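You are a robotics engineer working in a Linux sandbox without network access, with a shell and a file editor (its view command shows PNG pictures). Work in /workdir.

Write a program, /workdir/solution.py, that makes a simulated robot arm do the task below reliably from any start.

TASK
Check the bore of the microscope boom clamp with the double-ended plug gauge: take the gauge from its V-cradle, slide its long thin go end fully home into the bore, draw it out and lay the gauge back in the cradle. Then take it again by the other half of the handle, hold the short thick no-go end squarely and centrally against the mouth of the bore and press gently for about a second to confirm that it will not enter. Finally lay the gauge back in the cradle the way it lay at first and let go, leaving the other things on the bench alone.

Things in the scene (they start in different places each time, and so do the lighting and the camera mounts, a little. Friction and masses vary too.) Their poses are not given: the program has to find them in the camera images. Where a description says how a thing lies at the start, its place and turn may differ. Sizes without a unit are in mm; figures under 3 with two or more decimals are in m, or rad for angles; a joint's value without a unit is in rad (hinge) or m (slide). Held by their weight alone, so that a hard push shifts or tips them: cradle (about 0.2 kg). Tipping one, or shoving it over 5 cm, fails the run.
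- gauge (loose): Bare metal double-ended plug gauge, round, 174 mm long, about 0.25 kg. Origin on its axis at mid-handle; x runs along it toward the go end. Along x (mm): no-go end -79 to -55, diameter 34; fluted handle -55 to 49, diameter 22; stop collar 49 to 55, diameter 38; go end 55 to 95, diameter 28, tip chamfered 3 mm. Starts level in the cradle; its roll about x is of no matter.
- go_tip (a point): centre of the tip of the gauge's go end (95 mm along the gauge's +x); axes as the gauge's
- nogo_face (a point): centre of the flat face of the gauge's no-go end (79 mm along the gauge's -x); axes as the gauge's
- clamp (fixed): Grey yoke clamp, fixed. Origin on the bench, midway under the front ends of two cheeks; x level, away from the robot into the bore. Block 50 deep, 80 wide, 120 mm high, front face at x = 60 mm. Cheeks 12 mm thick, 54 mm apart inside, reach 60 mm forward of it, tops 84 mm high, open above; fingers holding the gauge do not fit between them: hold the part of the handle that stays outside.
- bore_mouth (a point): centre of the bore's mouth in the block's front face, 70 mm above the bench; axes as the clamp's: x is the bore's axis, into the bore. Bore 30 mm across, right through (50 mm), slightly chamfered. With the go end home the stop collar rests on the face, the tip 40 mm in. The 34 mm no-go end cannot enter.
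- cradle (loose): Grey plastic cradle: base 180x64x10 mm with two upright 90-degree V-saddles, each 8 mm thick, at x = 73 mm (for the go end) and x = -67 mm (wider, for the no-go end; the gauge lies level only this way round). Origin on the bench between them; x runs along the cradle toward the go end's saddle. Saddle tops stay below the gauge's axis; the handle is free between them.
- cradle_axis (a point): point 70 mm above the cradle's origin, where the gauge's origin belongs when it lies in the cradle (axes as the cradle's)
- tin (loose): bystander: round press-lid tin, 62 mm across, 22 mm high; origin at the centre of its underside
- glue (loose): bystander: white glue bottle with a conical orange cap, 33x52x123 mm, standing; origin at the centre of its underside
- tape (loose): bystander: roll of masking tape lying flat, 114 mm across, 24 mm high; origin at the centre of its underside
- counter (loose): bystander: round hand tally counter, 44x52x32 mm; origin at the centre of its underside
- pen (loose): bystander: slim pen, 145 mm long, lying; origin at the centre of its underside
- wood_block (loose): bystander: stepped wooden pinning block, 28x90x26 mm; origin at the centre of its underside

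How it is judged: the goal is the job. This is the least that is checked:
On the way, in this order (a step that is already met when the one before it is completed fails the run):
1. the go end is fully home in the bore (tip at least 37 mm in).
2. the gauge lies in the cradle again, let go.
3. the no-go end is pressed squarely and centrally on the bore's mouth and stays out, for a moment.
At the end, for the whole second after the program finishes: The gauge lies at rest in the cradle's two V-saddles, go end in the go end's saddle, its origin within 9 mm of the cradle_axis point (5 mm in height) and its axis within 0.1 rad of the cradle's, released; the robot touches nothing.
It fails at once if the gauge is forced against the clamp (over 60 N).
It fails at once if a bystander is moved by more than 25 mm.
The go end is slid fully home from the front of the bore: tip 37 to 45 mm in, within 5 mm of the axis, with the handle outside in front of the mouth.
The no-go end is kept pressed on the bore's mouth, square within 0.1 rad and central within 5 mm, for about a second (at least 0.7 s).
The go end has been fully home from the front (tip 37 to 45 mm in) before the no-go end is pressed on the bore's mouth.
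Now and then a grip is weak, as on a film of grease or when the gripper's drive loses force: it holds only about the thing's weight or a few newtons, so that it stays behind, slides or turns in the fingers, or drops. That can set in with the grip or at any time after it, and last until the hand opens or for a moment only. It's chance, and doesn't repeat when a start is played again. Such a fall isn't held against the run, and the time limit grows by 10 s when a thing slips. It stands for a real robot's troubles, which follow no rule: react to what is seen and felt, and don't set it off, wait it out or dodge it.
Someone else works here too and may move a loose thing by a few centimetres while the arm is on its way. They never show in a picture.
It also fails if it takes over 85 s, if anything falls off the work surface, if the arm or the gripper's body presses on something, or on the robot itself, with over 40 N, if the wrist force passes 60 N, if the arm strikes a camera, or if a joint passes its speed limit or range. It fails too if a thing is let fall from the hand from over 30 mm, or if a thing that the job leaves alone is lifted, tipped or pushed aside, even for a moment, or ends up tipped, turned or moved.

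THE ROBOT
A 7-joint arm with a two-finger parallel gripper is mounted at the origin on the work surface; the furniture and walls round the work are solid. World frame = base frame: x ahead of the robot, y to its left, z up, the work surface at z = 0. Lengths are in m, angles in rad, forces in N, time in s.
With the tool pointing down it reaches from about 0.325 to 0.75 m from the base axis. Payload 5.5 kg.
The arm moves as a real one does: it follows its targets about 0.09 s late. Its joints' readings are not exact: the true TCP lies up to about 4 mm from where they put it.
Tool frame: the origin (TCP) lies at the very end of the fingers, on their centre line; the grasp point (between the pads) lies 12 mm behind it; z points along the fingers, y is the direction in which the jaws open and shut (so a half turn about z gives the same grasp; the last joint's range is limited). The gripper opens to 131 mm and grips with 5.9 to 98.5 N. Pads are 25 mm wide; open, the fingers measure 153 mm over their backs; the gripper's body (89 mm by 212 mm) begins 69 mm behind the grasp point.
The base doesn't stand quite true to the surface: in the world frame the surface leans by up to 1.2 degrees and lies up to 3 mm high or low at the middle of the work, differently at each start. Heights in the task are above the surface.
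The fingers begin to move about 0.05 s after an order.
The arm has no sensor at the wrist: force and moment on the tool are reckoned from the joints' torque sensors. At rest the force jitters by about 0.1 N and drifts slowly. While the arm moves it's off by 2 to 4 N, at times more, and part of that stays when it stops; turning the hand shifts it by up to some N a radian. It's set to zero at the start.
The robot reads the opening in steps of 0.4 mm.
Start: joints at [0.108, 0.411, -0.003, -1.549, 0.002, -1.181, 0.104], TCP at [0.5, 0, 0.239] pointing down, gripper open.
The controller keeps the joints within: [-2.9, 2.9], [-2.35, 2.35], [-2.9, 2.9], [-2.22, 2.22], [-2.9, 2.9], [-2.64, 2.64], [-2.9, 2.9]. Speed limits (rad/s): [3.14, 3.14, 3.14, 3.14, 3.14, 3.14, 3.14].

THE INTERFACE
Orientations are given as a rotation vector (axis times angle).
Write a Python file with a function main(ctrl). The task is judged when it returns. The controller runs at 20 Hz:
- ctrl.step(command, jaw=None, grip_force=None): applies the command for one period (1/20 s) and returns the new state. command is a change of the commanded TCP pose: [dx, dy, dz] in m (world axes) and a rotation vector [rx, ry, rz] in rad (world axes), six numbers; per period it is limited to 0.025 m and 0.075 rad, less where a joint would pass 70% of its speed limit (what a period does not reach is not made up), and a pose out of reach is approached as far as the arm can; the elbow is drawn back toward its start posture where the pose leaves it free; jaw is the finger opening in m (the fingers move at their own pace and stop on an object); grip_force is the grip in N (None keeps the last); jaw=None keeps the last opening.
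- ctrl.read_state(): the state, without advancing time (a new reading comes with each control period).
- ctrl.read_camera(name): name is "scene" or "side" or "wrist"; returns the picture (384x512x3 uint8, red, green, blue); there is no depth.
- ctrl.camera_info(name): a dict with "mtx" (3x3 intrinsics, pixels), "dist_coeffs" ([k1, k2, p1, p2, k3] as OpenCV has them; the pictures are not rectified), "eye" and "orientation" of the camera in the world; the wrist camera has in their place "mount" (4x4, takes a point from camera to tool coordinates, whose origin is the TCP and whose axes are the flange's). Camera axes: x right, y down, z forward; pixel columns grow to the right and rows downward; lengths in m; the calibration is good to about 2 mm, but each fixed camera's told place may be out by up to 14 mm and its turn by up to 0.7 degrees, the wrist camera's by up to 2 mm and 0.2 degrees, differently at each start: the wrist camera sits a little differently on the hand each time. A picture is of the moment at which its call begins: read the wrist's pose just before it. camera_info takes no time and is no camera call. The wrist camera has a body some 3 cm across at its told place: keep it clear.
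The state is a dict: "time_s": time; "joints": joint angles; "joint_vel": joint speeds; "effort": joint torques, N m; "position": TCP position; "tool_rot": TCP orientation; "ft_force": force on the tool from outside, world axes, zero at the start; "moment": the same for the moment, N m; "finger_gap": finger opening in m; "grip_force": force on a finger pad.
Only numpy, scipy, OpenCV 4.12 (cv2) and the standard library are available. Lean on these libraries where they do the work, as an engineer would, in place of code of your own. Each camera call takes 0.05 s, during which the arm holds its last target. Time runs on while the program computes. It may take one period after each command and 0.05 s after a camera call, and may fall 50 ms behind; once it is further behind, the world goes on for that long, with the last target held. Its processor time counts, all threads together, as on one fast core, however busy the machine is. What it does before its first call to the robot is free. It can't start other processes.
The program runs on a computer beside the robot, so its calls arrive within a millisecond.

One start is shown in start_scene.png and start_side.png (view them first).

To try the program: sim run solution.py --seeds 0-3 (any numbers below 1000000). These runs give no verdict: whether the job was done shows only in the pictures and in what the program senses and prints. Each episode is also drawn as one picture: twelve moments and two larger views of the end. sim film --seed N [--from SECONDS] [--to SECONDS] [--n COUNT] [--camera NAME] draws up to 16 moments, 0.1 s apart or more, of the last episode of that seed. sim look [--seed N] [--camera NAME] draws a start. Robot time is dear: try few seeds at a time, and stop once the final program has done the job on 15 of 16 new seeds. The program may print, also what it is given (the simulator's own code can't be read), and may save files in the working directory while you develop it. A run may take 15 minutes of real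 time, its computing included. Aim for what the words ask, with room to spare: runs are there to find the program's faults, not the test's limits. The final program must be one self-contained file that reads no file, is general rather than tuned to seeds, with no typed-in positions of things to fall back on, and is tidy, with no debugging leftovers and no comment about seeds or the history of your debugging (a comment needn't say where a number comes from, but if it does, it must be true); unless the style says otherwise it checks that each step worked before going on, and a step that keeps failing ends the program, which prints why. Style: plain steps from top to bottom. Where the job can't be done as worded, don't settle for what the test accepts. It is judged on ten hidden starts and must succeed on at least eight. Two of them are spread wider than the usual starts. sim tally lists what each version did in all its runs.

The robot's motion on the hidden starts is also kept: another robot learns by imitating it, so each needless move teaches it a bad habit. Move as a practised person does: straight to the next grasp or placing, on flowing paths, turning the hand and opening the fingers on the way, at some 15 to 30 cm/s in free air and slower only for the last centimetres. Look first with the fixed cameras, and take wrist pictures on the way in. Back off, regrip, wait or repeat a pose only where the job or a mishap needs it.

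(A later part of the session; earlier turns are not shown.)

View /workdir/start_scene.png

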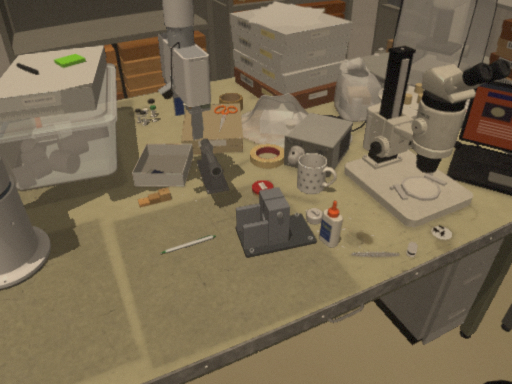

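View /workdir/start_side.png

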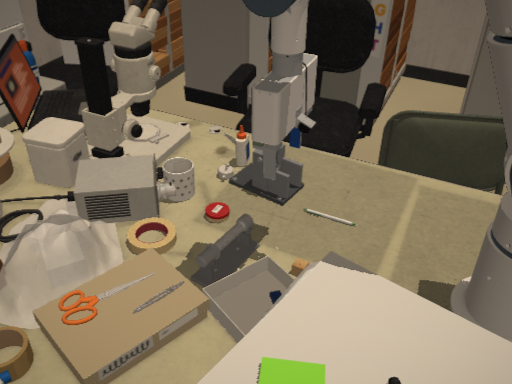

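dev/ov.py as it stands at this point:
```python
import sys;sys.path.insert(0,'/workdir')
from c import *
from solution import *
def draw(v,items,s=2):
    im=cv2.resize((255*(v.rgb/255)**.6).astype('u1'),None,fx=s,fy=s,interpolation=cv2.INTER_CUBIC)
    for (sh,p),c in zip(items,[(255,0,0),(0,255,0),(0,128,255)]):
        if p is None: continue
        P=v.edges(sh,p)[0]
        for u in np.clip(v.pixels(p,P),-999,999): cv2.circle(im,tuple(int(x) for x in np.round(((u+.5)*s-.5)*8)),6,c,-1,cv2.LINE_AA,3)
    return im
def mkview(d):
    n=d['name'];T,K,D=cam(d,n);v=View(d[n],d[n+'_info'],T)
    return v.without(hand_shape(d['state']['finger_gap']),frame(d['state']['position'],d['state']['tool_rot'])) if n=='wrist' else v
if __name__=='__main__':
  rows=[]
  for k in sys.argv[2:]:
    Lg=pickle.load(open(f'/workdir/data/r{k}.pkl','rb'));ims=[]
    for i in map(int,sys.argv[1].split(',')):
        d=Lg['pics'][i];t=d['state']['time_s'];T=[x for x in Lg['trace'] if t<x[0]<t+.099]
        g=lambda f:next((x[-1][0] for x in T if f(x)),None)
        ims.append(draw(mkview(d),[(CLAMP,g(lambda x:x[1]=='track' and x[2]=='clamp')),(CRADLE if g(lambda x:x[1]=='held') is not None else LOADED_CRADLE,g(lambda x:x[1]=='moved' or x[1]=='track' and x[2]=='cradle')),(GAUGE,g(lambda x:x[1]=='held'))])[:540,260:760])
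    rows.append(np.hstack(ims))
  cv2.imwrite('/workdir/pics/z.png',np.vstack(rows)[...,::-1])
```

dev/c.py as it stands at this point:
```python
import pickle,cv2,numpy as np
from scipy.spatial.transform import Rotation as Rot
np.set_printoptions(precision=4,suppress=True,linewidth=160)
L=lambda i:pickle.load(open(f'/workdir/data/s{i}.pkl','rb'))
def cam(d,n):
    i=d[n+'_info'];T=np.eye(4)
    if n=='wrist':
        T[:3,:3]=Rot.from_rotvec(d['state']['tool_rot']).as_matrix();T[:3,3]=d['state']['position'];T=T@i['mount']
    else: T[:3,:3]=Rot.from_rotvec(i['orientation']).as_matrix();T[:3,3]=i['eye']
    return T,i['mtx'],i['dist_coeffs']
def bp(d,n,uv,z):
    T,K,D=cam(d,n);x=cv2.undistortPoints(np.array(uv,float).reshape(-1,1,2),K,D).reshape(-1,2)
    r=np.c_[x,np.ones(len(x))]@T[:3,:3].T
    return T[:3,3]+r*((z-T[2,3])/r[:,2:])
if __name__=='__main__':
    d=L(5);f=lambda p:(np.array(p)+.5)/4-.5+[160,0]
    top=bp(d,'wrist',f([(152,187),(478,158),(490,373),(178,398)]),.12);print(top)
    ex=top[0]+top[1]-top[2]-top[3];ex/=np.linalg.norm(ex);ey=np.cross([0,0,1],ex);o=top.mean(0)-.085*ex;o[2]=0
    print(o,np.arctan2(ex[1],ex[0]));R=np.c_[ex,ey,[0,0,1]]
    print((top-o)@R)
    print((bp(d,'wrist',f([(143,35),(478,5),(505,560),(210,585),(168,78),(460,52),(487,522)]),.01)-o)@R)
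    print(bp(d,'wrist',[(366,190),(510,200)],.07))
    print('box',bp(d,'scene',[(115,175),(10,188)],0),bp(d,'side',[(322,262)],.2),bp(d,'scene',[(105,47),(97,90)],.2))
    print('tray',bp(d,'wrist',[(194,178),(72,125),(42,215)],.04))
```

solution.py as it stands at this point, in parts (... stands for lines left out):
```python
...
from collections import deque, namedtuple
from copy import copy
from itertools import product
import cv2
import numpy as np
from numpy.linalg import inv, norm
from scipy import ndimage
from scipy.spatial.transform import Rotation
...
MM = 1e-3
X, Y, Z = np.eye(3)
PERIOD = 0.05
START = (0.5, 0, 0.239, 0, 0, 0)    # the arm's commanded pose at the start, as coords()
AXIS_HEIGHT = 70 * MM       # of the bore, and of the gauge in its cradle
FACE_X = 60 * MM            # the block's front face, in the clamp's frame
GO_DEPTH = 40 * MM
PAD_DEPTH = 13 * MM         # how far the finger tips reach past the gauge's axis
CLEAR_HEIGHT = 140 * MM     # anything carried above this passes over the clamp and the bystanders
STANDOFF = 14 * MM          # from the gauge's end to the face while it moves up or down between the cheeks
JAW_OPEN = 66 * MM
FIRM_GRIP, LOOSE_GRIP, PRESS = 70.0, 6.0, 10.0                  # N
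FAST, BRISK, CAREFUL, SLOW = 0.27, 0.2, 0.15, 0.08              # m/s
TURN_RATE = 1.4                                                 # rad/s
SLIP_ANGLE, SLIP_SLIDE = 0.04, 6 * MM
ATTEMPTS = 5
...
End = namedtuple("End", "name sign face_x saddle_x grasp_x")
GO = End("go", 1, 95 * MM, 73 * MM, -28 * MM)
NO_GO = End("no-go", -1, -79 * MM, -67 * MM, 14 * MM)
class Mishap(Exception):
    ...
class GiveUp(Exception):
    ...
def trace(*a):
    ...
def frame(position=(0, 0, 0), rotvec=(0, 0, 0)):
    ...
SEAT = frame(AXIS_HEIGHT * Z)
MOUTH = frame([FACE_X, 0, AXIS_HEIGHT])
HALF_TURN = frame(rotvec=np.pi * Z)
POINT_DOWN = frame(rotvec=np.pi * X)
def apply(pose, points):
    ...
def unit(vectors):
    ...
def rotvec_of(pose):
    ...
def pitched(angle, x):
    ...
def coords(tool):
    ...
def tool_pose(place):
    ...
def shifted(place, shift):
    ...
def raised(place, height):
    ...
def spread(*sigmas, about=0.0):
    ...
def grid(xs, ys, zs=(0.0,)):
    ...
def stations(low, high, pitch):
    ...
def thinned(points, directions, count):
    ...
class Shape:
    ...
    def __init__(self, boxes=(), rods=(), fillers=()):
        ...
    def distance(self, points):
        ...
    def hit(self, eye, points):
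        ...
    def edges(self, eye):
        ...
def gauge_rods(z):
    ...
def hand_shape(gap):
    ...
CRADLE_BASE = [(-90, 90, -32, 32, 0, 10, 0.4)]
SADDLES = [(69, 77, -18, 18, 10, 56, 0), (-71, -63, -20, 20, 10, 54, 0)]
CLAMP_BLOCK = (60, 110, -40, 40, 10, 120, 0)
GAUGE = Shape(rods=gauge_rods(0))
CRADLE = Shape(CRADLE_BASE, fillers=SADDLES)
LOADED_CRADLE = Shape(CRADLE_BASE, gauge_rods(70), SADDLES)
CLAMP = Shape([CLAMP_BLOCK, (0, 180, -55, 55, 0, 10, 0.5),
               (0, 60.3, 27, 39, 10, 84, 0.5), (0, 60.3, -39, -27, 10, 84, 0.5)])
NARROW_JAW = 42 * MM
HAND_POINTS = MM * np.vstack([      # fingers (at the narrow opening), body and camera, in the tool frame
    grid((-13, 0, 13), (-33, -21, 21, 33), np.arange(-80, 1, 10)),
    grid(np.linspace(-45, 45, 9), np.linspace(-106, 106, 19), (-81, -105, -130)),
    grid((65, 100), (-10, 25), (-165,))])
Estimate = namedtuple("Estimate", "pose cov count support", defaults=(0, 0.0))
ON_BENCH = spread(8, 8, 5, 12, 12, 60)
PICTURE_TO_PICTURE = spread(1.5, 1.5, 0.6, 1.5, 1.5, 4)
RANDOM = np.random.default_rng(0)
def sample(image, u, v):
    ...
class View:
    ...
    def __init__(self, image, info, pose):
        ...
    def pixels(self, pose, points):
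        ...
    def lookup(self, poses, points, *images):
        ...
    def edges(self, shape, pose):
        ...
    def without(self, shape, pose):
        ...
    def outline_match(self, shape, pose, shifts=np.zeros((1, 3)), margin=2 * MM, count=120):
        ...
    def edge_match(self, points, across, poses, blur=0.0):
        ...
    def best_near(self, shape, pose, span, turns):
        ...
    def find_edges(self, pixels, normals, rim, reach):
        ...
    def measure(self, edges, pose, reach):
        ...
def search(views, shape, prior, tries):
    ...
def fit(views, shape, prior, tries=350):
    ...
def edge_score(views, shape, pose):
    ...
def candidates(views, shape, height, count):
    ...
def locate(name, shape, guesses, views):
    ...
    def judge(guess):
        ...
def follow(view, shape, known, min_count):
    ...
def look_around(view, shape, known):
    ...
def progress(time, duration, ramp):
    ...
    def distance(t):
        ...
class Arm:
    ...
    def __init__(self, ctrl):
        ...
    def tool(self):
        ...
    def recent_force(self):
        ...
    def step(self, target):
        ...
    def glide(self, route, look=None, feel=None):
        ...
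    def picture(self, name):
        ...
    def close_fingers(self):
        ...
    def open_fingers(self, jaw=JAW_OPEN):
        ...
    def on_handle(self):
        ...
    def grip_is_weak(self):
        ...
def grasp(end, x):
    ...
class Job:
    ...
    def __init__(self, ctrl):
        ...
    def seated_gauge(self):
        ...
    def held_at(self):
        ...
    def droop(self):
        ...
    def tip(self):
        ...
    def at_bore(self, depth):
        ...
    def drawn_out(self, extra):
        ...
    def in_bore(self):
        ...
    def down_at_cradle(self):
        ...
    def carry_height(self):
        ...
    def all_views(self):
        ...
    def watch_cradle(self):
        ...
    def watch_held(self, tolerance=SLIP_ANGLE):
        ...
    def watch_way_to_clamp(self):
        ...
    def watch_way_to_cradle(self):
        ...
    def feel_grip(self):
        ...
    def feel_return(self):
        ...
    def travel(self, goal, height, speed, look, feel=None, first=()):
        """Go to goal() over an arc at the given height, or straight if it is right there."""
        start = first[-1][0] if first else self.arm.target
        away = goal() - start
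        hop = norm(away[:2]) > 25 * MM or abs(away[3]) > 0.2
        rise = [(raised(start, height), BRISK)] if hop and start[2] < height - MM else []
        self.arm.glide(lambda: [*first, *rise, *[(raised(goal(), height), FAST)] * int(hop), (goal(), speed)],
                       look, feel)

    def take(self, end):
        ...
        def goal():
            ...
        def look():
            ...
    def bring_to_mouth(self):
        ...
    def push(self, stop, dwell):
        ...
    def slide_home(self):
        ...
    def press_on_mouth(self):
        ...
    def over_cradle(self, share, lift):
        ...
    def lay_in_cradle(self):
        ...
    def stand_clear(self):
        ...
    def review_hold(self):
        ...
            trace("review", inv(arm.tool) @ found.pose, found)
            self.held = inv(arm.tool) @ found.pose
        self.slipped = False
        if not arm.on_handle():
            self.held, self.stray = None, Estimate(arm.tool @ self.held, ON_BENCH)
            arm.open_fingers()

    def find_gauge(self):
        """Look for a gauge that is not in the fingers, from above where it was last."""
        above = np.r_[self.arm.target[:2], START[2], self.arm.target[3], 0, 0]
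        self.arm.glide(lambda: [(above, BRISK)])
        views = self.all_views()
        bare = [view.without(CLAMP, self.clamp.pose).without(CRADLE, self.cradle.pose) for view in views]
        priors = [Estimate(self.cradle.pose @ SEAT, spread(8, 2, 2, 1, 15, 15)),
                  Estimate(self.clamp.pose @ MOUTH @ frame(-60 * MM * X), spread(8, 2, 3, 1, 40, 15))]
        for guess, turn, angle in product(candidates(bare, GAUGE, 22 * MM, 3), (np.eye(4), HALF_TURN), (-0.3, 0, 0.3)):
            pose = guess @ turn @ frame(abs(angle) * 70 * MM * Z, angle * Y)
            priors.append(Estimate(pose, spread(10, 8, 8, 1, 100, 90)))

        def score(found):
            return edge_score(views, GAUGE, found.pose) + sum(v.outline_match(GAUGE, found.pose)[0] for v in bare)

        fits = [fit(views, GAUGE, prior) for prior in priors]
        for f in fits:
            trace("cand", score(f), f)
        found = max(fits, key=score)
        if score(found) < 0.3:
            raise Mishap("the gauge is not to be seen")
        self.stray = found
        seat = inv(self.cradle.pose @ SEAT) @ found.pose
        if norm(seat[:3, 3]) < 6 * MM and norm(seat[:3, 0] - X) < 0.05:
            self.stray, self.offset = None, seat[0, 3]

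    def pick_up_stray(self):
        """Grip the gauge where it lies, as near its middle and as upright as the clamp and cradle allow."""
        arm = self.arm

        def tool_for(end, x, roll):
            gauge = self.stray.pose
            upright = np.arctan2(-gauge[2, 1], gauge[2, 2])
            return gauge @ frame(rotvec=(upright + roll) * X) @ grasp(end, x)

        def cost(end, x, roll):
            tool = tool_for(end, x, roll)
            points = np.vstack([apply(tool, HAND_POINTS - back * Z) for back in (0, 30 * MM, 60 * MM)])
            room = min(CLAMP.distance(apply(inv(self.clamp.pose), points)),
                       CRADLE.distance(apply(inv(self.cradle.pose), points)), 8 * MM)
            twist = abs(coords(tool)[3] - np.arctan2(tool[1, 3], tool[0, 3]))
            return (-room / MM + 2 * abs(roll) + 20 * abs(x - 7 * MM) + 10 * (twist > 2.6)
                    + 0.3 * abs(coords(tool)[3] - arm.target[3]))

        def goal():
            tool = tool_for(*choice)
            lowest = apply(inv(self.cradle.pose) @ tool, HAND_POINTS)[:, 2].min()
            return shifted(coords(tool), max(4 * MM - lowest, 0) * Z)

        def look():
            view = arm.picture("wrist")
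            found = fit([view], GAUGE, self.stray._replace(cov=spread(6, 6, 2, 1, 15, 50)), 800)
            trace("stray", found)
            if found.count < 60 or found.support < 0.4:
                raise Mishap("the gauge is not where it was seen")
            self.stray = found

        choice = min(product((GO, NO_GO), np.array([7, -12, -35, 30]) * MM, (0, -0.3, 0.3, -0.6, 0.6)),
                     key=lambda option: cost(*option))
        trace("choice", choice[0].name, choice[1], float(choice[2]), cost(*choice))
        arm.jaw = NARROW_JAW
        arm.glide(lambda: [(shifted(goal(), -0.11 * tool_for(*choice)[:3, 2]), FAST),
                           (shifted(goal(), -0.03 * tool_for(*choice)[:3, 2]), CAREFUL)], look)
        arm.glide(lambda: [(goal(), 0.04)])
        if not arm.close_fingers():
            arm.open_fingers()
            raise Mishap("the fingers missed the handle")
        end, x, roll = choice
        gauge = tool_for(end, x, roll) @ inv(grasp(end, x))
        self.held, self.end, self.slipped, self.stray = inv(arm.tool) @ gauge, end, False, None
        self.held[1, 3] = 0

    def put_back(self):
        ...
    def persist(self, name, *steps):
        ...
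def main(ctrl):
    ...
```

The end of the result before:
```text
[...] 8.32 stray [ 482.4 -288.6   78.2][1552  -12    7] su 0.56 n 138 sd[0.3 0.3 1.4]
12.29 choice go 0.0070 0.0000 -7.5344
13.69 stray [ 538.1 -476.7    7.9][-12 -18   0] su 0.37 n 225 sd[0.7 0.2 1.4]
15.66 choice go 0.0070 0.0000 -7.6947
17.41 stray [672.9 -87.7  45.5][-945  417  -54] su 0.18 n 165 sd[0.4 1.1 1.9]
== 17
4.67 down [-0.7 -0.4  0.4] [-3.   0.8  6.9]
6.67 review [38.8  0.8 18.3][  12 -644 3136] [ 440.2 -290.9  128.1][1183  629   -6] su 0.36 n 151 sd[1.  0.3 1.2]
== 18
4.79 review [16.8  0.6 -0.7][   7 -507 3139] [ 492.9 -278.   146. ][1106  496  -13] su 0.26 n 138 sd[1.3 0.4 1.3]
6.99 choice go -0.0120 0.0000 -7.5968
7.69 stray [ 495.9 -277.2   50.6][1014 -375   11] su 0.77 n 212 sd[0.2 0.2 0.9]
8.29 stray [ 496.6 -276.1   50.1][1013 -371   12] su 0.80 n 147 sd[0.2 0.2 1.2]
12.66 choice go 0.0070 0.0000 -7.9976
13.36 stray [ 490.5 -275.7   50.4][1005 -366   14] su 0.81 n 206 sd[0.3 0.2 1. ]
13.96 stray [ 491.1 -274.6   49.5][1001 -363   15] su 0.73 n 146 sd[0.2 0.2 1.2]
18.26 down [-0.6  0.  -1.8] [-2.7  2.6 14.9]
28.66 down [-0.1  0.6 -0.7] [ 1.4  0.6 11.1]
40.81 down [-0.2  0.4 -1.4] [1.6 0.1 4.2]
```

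```bash
cd /workdir/dev; cat > fv.py <<'E'
from ov import *
rows=[]
for k in sys.argv[1:]:
    Lg=pickle.load(open(f'/workdir/data/r{k}.pkl','rb'));P=Lg['pics']
    for i in [i for i,d in enumerate(P) if d['name']=='scene'][1:3]:
        t=P[i]['state']['time_s'];C=[x for x in Lg['trace'] if x[1]=='cand' and t<x[0]<t+1.5];b=max(C,key=lambda x:x[2])
        print(k,t,[round(float(x[2]),2) for x in C])
        rows.append(np.hstack([draw(mkview(d),[(GAUGE,b[-1][0])],1) for d in P[i:i+3]]))
cv2.imwrite('/workdir/pics/z.png',np.vstack(rows)[...,::-1])
E
python3 fv.py 16 17 18
```

View /workdir/pics/z.png

```text
16 6.1583 [0.31, -0.15, -0.53, -0.05, -0.41, -0.21, -0.12, -0.28, -0.36, -0.09, -0.22, -0.54, -0.06, -0.19, 0.08, 0.29, -0.1, -0.08, 0.21, -0.03]
16 11.375 [-0.17, -0.07, -0.19, -0.11, -0.15, -0.23, -0.05, -0.2, -0.03, -0.05, -0.27, -0.15, -0.32, -0.08, 0.03, 0.27, 0.03, -0.09, 0.31, 0.07]
17 7.7667 [-0.01, -0.17, -0.56, -0.27, -0.32, -0.39, -0.07, -0.5, -0.43, -0.44, -0.43, -0.56, -0.1, -0.75, -0.99, -0.59, -0.19, -0.08, -0.47, -0.77]
17 8.7167 [0.06, -0.18, -0.67, -0.77, -0.42, -0.49, -0.53, -0.55, -0.41, -0.5, -0.48, -0.56, -0.69, -0.25, -0.5, -0.13, -0.29, -0.28, -0.18, -0.46]
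18 6.0917 [-0.13, -0.34, -0.32, 0.12, 0.13, 0.13, -0.04, -0.08, -0.28, -0.3, -0.29, -0.15, -0.13, -0.75, 0.26, 0.26, 0.44, 1.13, 0.35, 0.35]
18 11.7417 [-0.08, -0.36, 0.28, 0.55, 0.72, 1.21, 0.49, 0.0, -0.33, -0.29, -0.21, -0.19, -0.22, -0.44, 0.01, 0.24, 0.14, 0.23, 0.2, -0.15]
```

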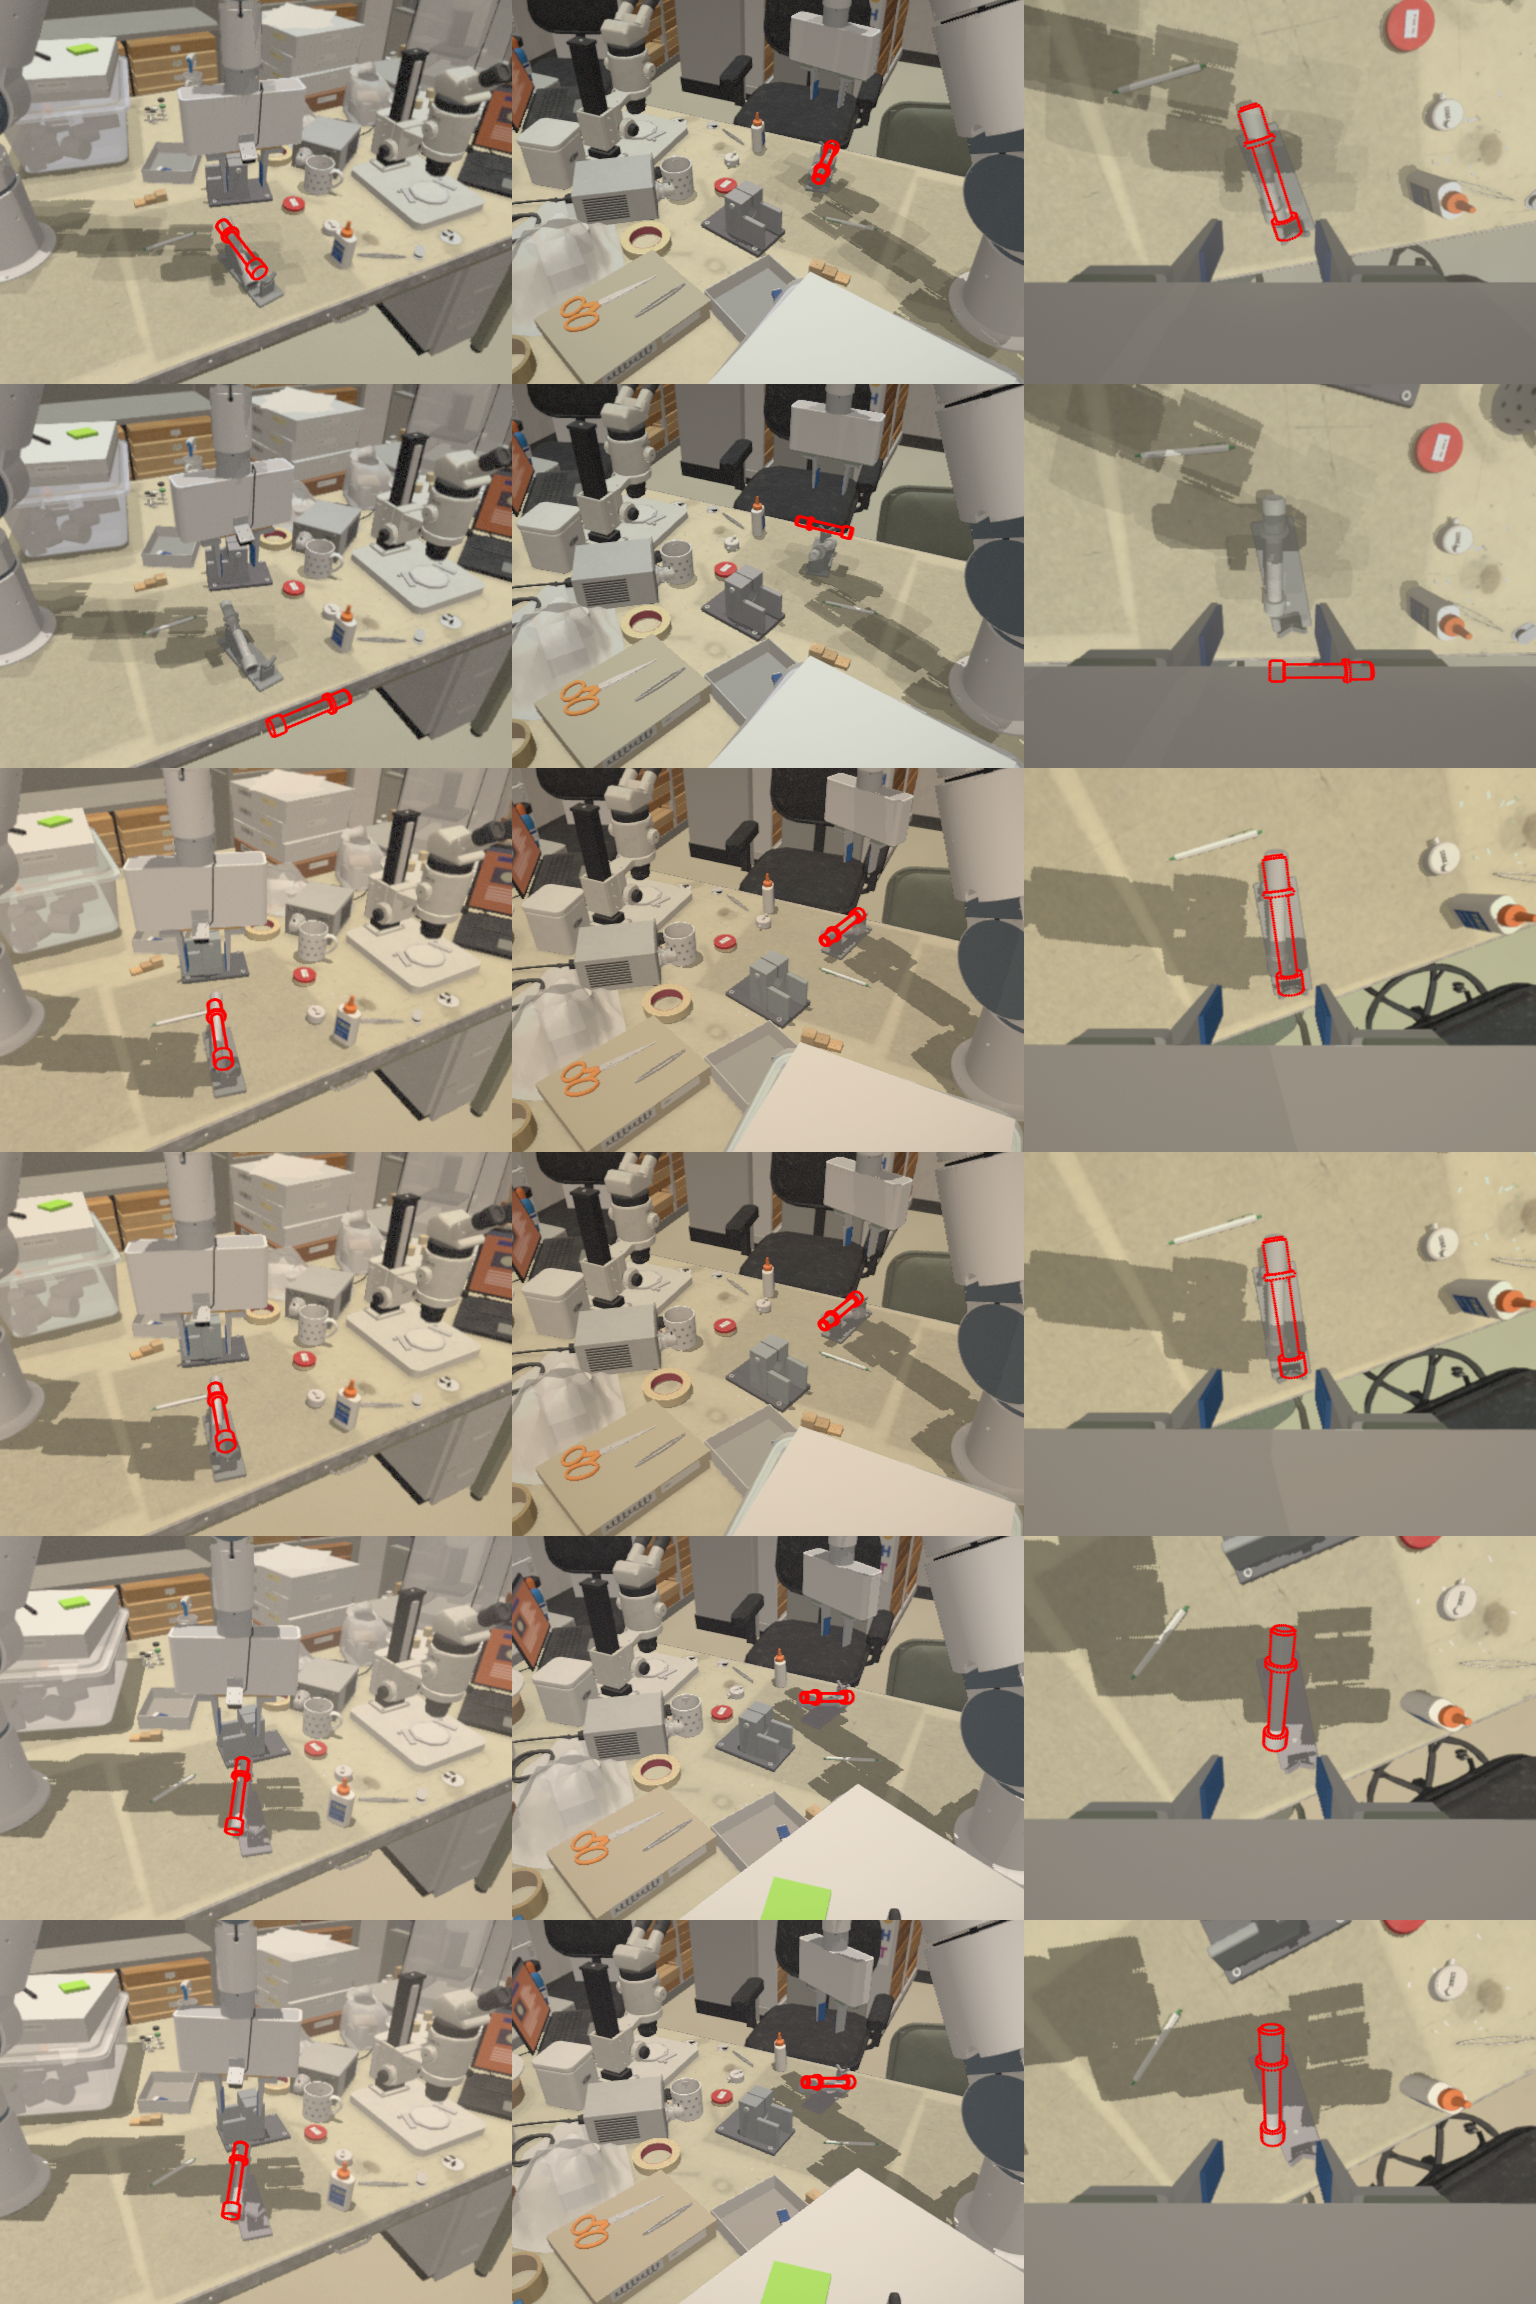

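```bash
cd /workdir; python3 - <<'E'
s=open('solution.py').read()
def rep(a,b):
    global s
    assert a in s,a
    s=s.replace(a,b)
def cut(a,b,new):
    global s
    i=s.index(a);j=s.index(b,i);s=s[:i]+new+s[j:]
rep('''        hop = norm(away[:2]) > 25 * MM or abs(away[3]) > 0.2
        rise = [(raised(start, height), BRISK)] if hop and start[2] < height - MM else []
''','''        hop = norm(away[:2]) > 25 * MM or away[2] > 8 * MM or norm(away[3:]) > 0.15
        top = np.r_[start[:2], height, start[3], goal()[4:]]
        rise = [(top, BRISK)] if hop and start[2] < height - MM else []
''')
cut('    def find_gauge','    def pick_up_stray','''    def resting_places(self, bare_views):
        """Rough poses that a fallen gauge may have: in the cradle, in the bore, propped on one
        saddle, or wherever else the pictures show something like it."""
        seat = self.cradle.pose @ SEAT
        yield Estimate(seat, spread(8, 2, 2, 1, 15, 15))
        yield Estimate(self.clamp.pose @ MOUTH @ frame(-60 * MM * X), spread(8, 2, 3, 1, 40, 15))
        for end, slide, turn in product((GO, NO_GO), (0, 30 * MM), (-0.3, 0, 0.3)):
            saddle = frame(end.saddle_x * X)
            pose = seat @ saddle @ frame(rotvec=turn * Z) @ frame(rotvec=-0.36 * end.sign * Y) @ inv(saddle)
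            yield Estimate(pose @ frame(end.sign * slide * X), spread(10, 4, 4, 1, 70, 110, about=end.saddle_x))
        for guess in candidates(bare_views, GAUGE, 22 * MM, 4):
            if norm((guess - self.stray.pose)[:2, 3]) < 0.35:
                for way, angle in product((np.eye(4), HALF_TURN), (-0.3, 0, 0.3)):
                    pose = guess @ way @ frame(abs(angle) * 70 * MM * Z, angle * Y)
                    yield Estimate(pose, spread(10, 8, 8, 1, 100, 90))

    def find_gauge(self):
        """Look for a gauge that is not in the fingers, from above where it was last."""
        target = self.arm.target
        above = np.r_[target[:2], max(0.22, target[2] + 30 * MM), target[3], 0, 0]
        self.arm.glide(lambda: [(above, BRISK)])
        views = self.all_views()
        self.cradle = follow(views[-1], CRADLE, look_around(views[-1], CRADLE, self.cradle), 60)
        bare = [view.without(CLAMP, self.clamp.pose).without(CRADLE, self.cradle.pose) for view in views]

        def score(found):
            outline = sum(view.outline_match(GAUGE, found.pose)[0] for view in bare)
            return 0.5 * outline + edge_score(views, GAUGE, found.pose) + edge_score(views[-1:], GAUGE, found.pose)

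        rough = sorted((fit(views, GAUGE, prior, 250) for prior in self.resting_places(bare)), key=score)
        fits = [fit(views, GAUGE, found._replace(cov=spread(6, 3, 5, 1, 60, 40))) for found in rough[-4:]]
        for f in rough + fits:
            trace("cand", score(f), f)
        found = max(fits + rough[-1:], key=score)
        if score(found) < 0.3:
            raise Mishap("the gauge is not to be seen")
        self.stray = found
        seat = inv(self.cradle.pose @ SEAT) @ found.pose
        if norm(seat[:3, 3]) < 6 * MM and norm(seat[:3, 0] - X) < 0.05:
            self.stray, self.offset = None, seat[0, 3]

''')
open('solution.py','w').write(s)
E
cd dev; cat > e4.py <<'E'
from ov import *
import solution as so,time
np.set_printoptions(precision=2,suppress=True,linewidth=220)
src=open('rep.py').read();exec(src[src.index('class C'):src.index('for k in sys')])
rows=[]
for k in sys.argv[1:]:
    Lg=pickle.load(open(f'/workdir/data/r{k}.pkl','rb'));P=Lg['pics'];T=[];so.trace=lambda *a:T.append(a)
    for i in [i for i,d in enumerate(P) if d['name']=='scene'][1:3]:
        c=C(Lg);j=Job(c);c.i=i;t=P[i]['state']['time_s'];T.clear()
        for x in Lg['trace']:
            if x[0]<t and x[1]=='track' and x[3][3]>.6 and x[3][2]>90: setattr(j,x[2],Estimate(*x[3]))
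        j.arm.glide=lambda *a:None;j.stray=Estimate(frame(P[i]['state']['position']),ON_BENCH);t0=time.process_time()
        V=[];av=j.all_views
        j.all_views=lambda:(V.extend(av()),V)[1]
        try:j.find_gauge()
        except Mishap as e:print(e)
        Cn=[x for x in T if x[0]=='cand'];b=max(Cn,key=lambda x:x[1])
        print(k,'%.1f'%(time.process_time()-t0),np.array([x[1] for x in Cn[-14:]]),'su %.2f'%b[2].support,j.stray is None)
        r=[]
        for v in V:
            s=2 if v is V[2] else 3;u=v.pixels(b[2].pose,np.zeros((1,3)))[0]*s
            r.append(cv2.getRectSubPix(draw(v,[(GAUGE,b[2].pose),(CRADLE,j.cradle.pose)],s),(300,400),tuple(np.clip(u,0,700))))
        rows.append(np.vstack(r))
cv2.imwrite('/workdir/pics/z.png',np.hstack(rows)[...,::-1])
E
export OMP_NUM_THREADS=1 OPENBLAS_NUM_THREADS=1; python3 e4.py 2 15 16 17 18; python3 - <<'E'
from c import *
np.set_printoptions(precision=1)
Lg=pickle.load(open(f'/workdir/data/r18.pkl','rb'))
for c,j,s in Lg['steps']:
    if 9.2<s['time_s']<10.9: print('%.2f'%s['time_s'],j,round(s['grip_force'],1),round(s['finger_gap']*1e3,1),s['position']*1e3,s['ft_force'])
E
```

View /workdir/pics/z.png

```text
2 1.3 [0.17 0.18 0.19 0.2  0.21 0.23 0.24 0.25 0.32 0.33 0.3  0.15 0.47 0.31] su 0.33 False
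2 1.2 [0.24 0.26 0.26 0.28 0.29 0.31 0.31 0.35 0.36 0.52 0.43 0.3  0.43 0.53] su 0.58 True
15 0.9 [0.67 0.87 1.22 1.23 1.24 1.27 1.5  1.5  1.5  1.51 1.5  1.5  1.51 1.51] su 0.73 False
16 1.2 [0.26 0.28 0.34 0.35 0.38 0.52 0.85 0.85 0.85 0.88 0.87 0.85 0.85 0.86] su 0.59 False
16 1.2 [0.25 0.34 0.35 0.35 0.39 0.57 0.6  0.73 0.77 0.77 0.75 0.75 0.77 0.76] su 0.61 False
17 1.0 [0.17 0.18 0.2  0.2  0.21 0.23 0.52 0.53 0.61 0.64 0.65 0.54 0.54 0.52] su 0.58 False
17 1.1 [0.15 0.16 0.25 0.27 0.32 0.52 0.53 0.54 0.6  0.63 0.54 0.54 0.58 0.63] su 0.58 False
18 1.1 [0.26 0.32 0.34 0.37 0.37 0.5  0.76 0.92 0.97 0.97 0.98 0.97 0.97 0.97] su 0.72 False
18 1.1 [0.59 0.7  0.71 0.72 0.75 0.85 1.09 1.1  1.1  1.11 1.1  1.1  1.09 1.11] su 0.73 False
9.24 0.042 0.0 42.1 [ 491.4 -284.3   41.7] [ 1.3 -2.7  1.8]
9.29 0.042 0.0 42.1 [ 491.8 -283.7   39.8] [ 1.3 -2.7  2. ]
9.34 0.042 0.0 42.1 [ 492.2 -283.1   38.1] [ 1.1 -3.   2. ]
9.39 0.042 0.0 42.1 [ 492.5 -282.5   36.4] [ 0.9 -3.1  1.5]
9.44 0.042 0.0 42.1 [ 492.7 -281.9   35. ] [ 0.6 -3.1  1.6]
9.49 0.042 0.0 42.1 [ 492.9 -281.6   34. ] [ 0.7 -2.9  1.9]
9.54 0.042 0.0 42.1 [ 493.  -281.4   33.4] [ 0.9 -3.3  1.8]
9.59 0.042 0.0 42.1 [ 493.1 -281.4   33.1] [ 1.  -3.2  1.7]
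9.64 0.042 0.0 42.1 [ 493.2 -281.4   33.1] [ 0.8 -3.1  2.3]
9.69 0.0 0.0 42.1 [ 493.3 -281.4   33.1] [ 0.7 -3.   2. ]
9.74 0.0 0.0 37.0 [ 493.3 -281.2   33. ] [ 0.5 -3.1  1.9]
9.79 0.0 0.0 27.6 [ 493.3 -281.    33. ] [ 0.5 -2.8  1.9]
9.84 0.0 70.0 21.1 [ 493.5 -281.1   32.9] [ 0.4 -3.5  2. ]
9.89 0.0 70.0 21.1 [ 493.5 -281.1   32.9] [ 0.4 -3.9  2.2]
9.94 0.0 70.0 21.1 [ 493.4 -281.1   32.9] [ 0.3 -4.3  2.5]
9.99 0.0 70.0 21.1 [ 493.5 -281.1   32.9] [-0.  -4.5  2.7]
10.04 0.0 22.0 21.4 [ 493.4 -281.    32.9] [ 1.  -5.1  1.5]
10.09 0.0 11.1 21.8 [ 492.5 -279.5   33.9] [ 1.5 -3.6 -1.6]
10.14 0.0 10.3 21.8 [ 491.  -277.7   37.9] [ 0.6 -1.7 -2.9]
10.19 0.0 10.2 21.8 [ 490.5 -277.1   44.8] [ 2.  -2.9 -3.1]
10.24 0.0 10.0 19.6 [ 490.2 -277.1   53.9] [-1.4 -2.4  3.8]
10.29 0.0 0.0 7.3 [ 490.8 -278.3   64.8] [-1.1 -1.4  0.2]
10.34 0.066 0.0 2.5 [ 492.1 -278.9   75.3] [ 0.6 -0.5  0.5]
10.39 0.066 0.0 7.6 [ 493.9 -280.4   83. ] [ 0.4 -1.   2.7]
10.44 0.066 0.0 17.1 [ 494.7 -281.5   85.1] [ 0.9 -1.4  1. ]
10.49 0.066 0.0 28.0 [ 493.3 -280.6   83.8] [ 0.6 -0.8 -1.6]
10.54 0.066 0.0 39.6 [ 493.1 -280.5   83.9] [ 0.4  0.1 -1.3]
10.59 0.066 0.0 51.2 [ 493.7 -281.4   84.8] [ 1.4 -1.3  0.5]
10.64 0.066 0.0 60.6 [ 493.  -281.    84.1] [ 0.1 -0.3 -1. ]
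10.69 0.066 0.0 64.3 [ 492.5 -281.1   83.9] [ 0.8  0.1 -1.1]
10.74 0.066 0.0 65.3 [ 492.1 -281.7   84.4] [ 0.8 -0.5 -0.8]
10.79 0.066 0.0 65.7 [ 491.2 -281.2   85. ] [ 0.7 -1.3 -2.6]
10.84 0.066 0.0 66.1 [ 490.8 -280.    88.6] [-0.2 -0.4 -2.8]
10.89 0.066 0.0 66.1 [ 491.4 -280.    95.8] [ 0.7 -0.8 -0.8]
```

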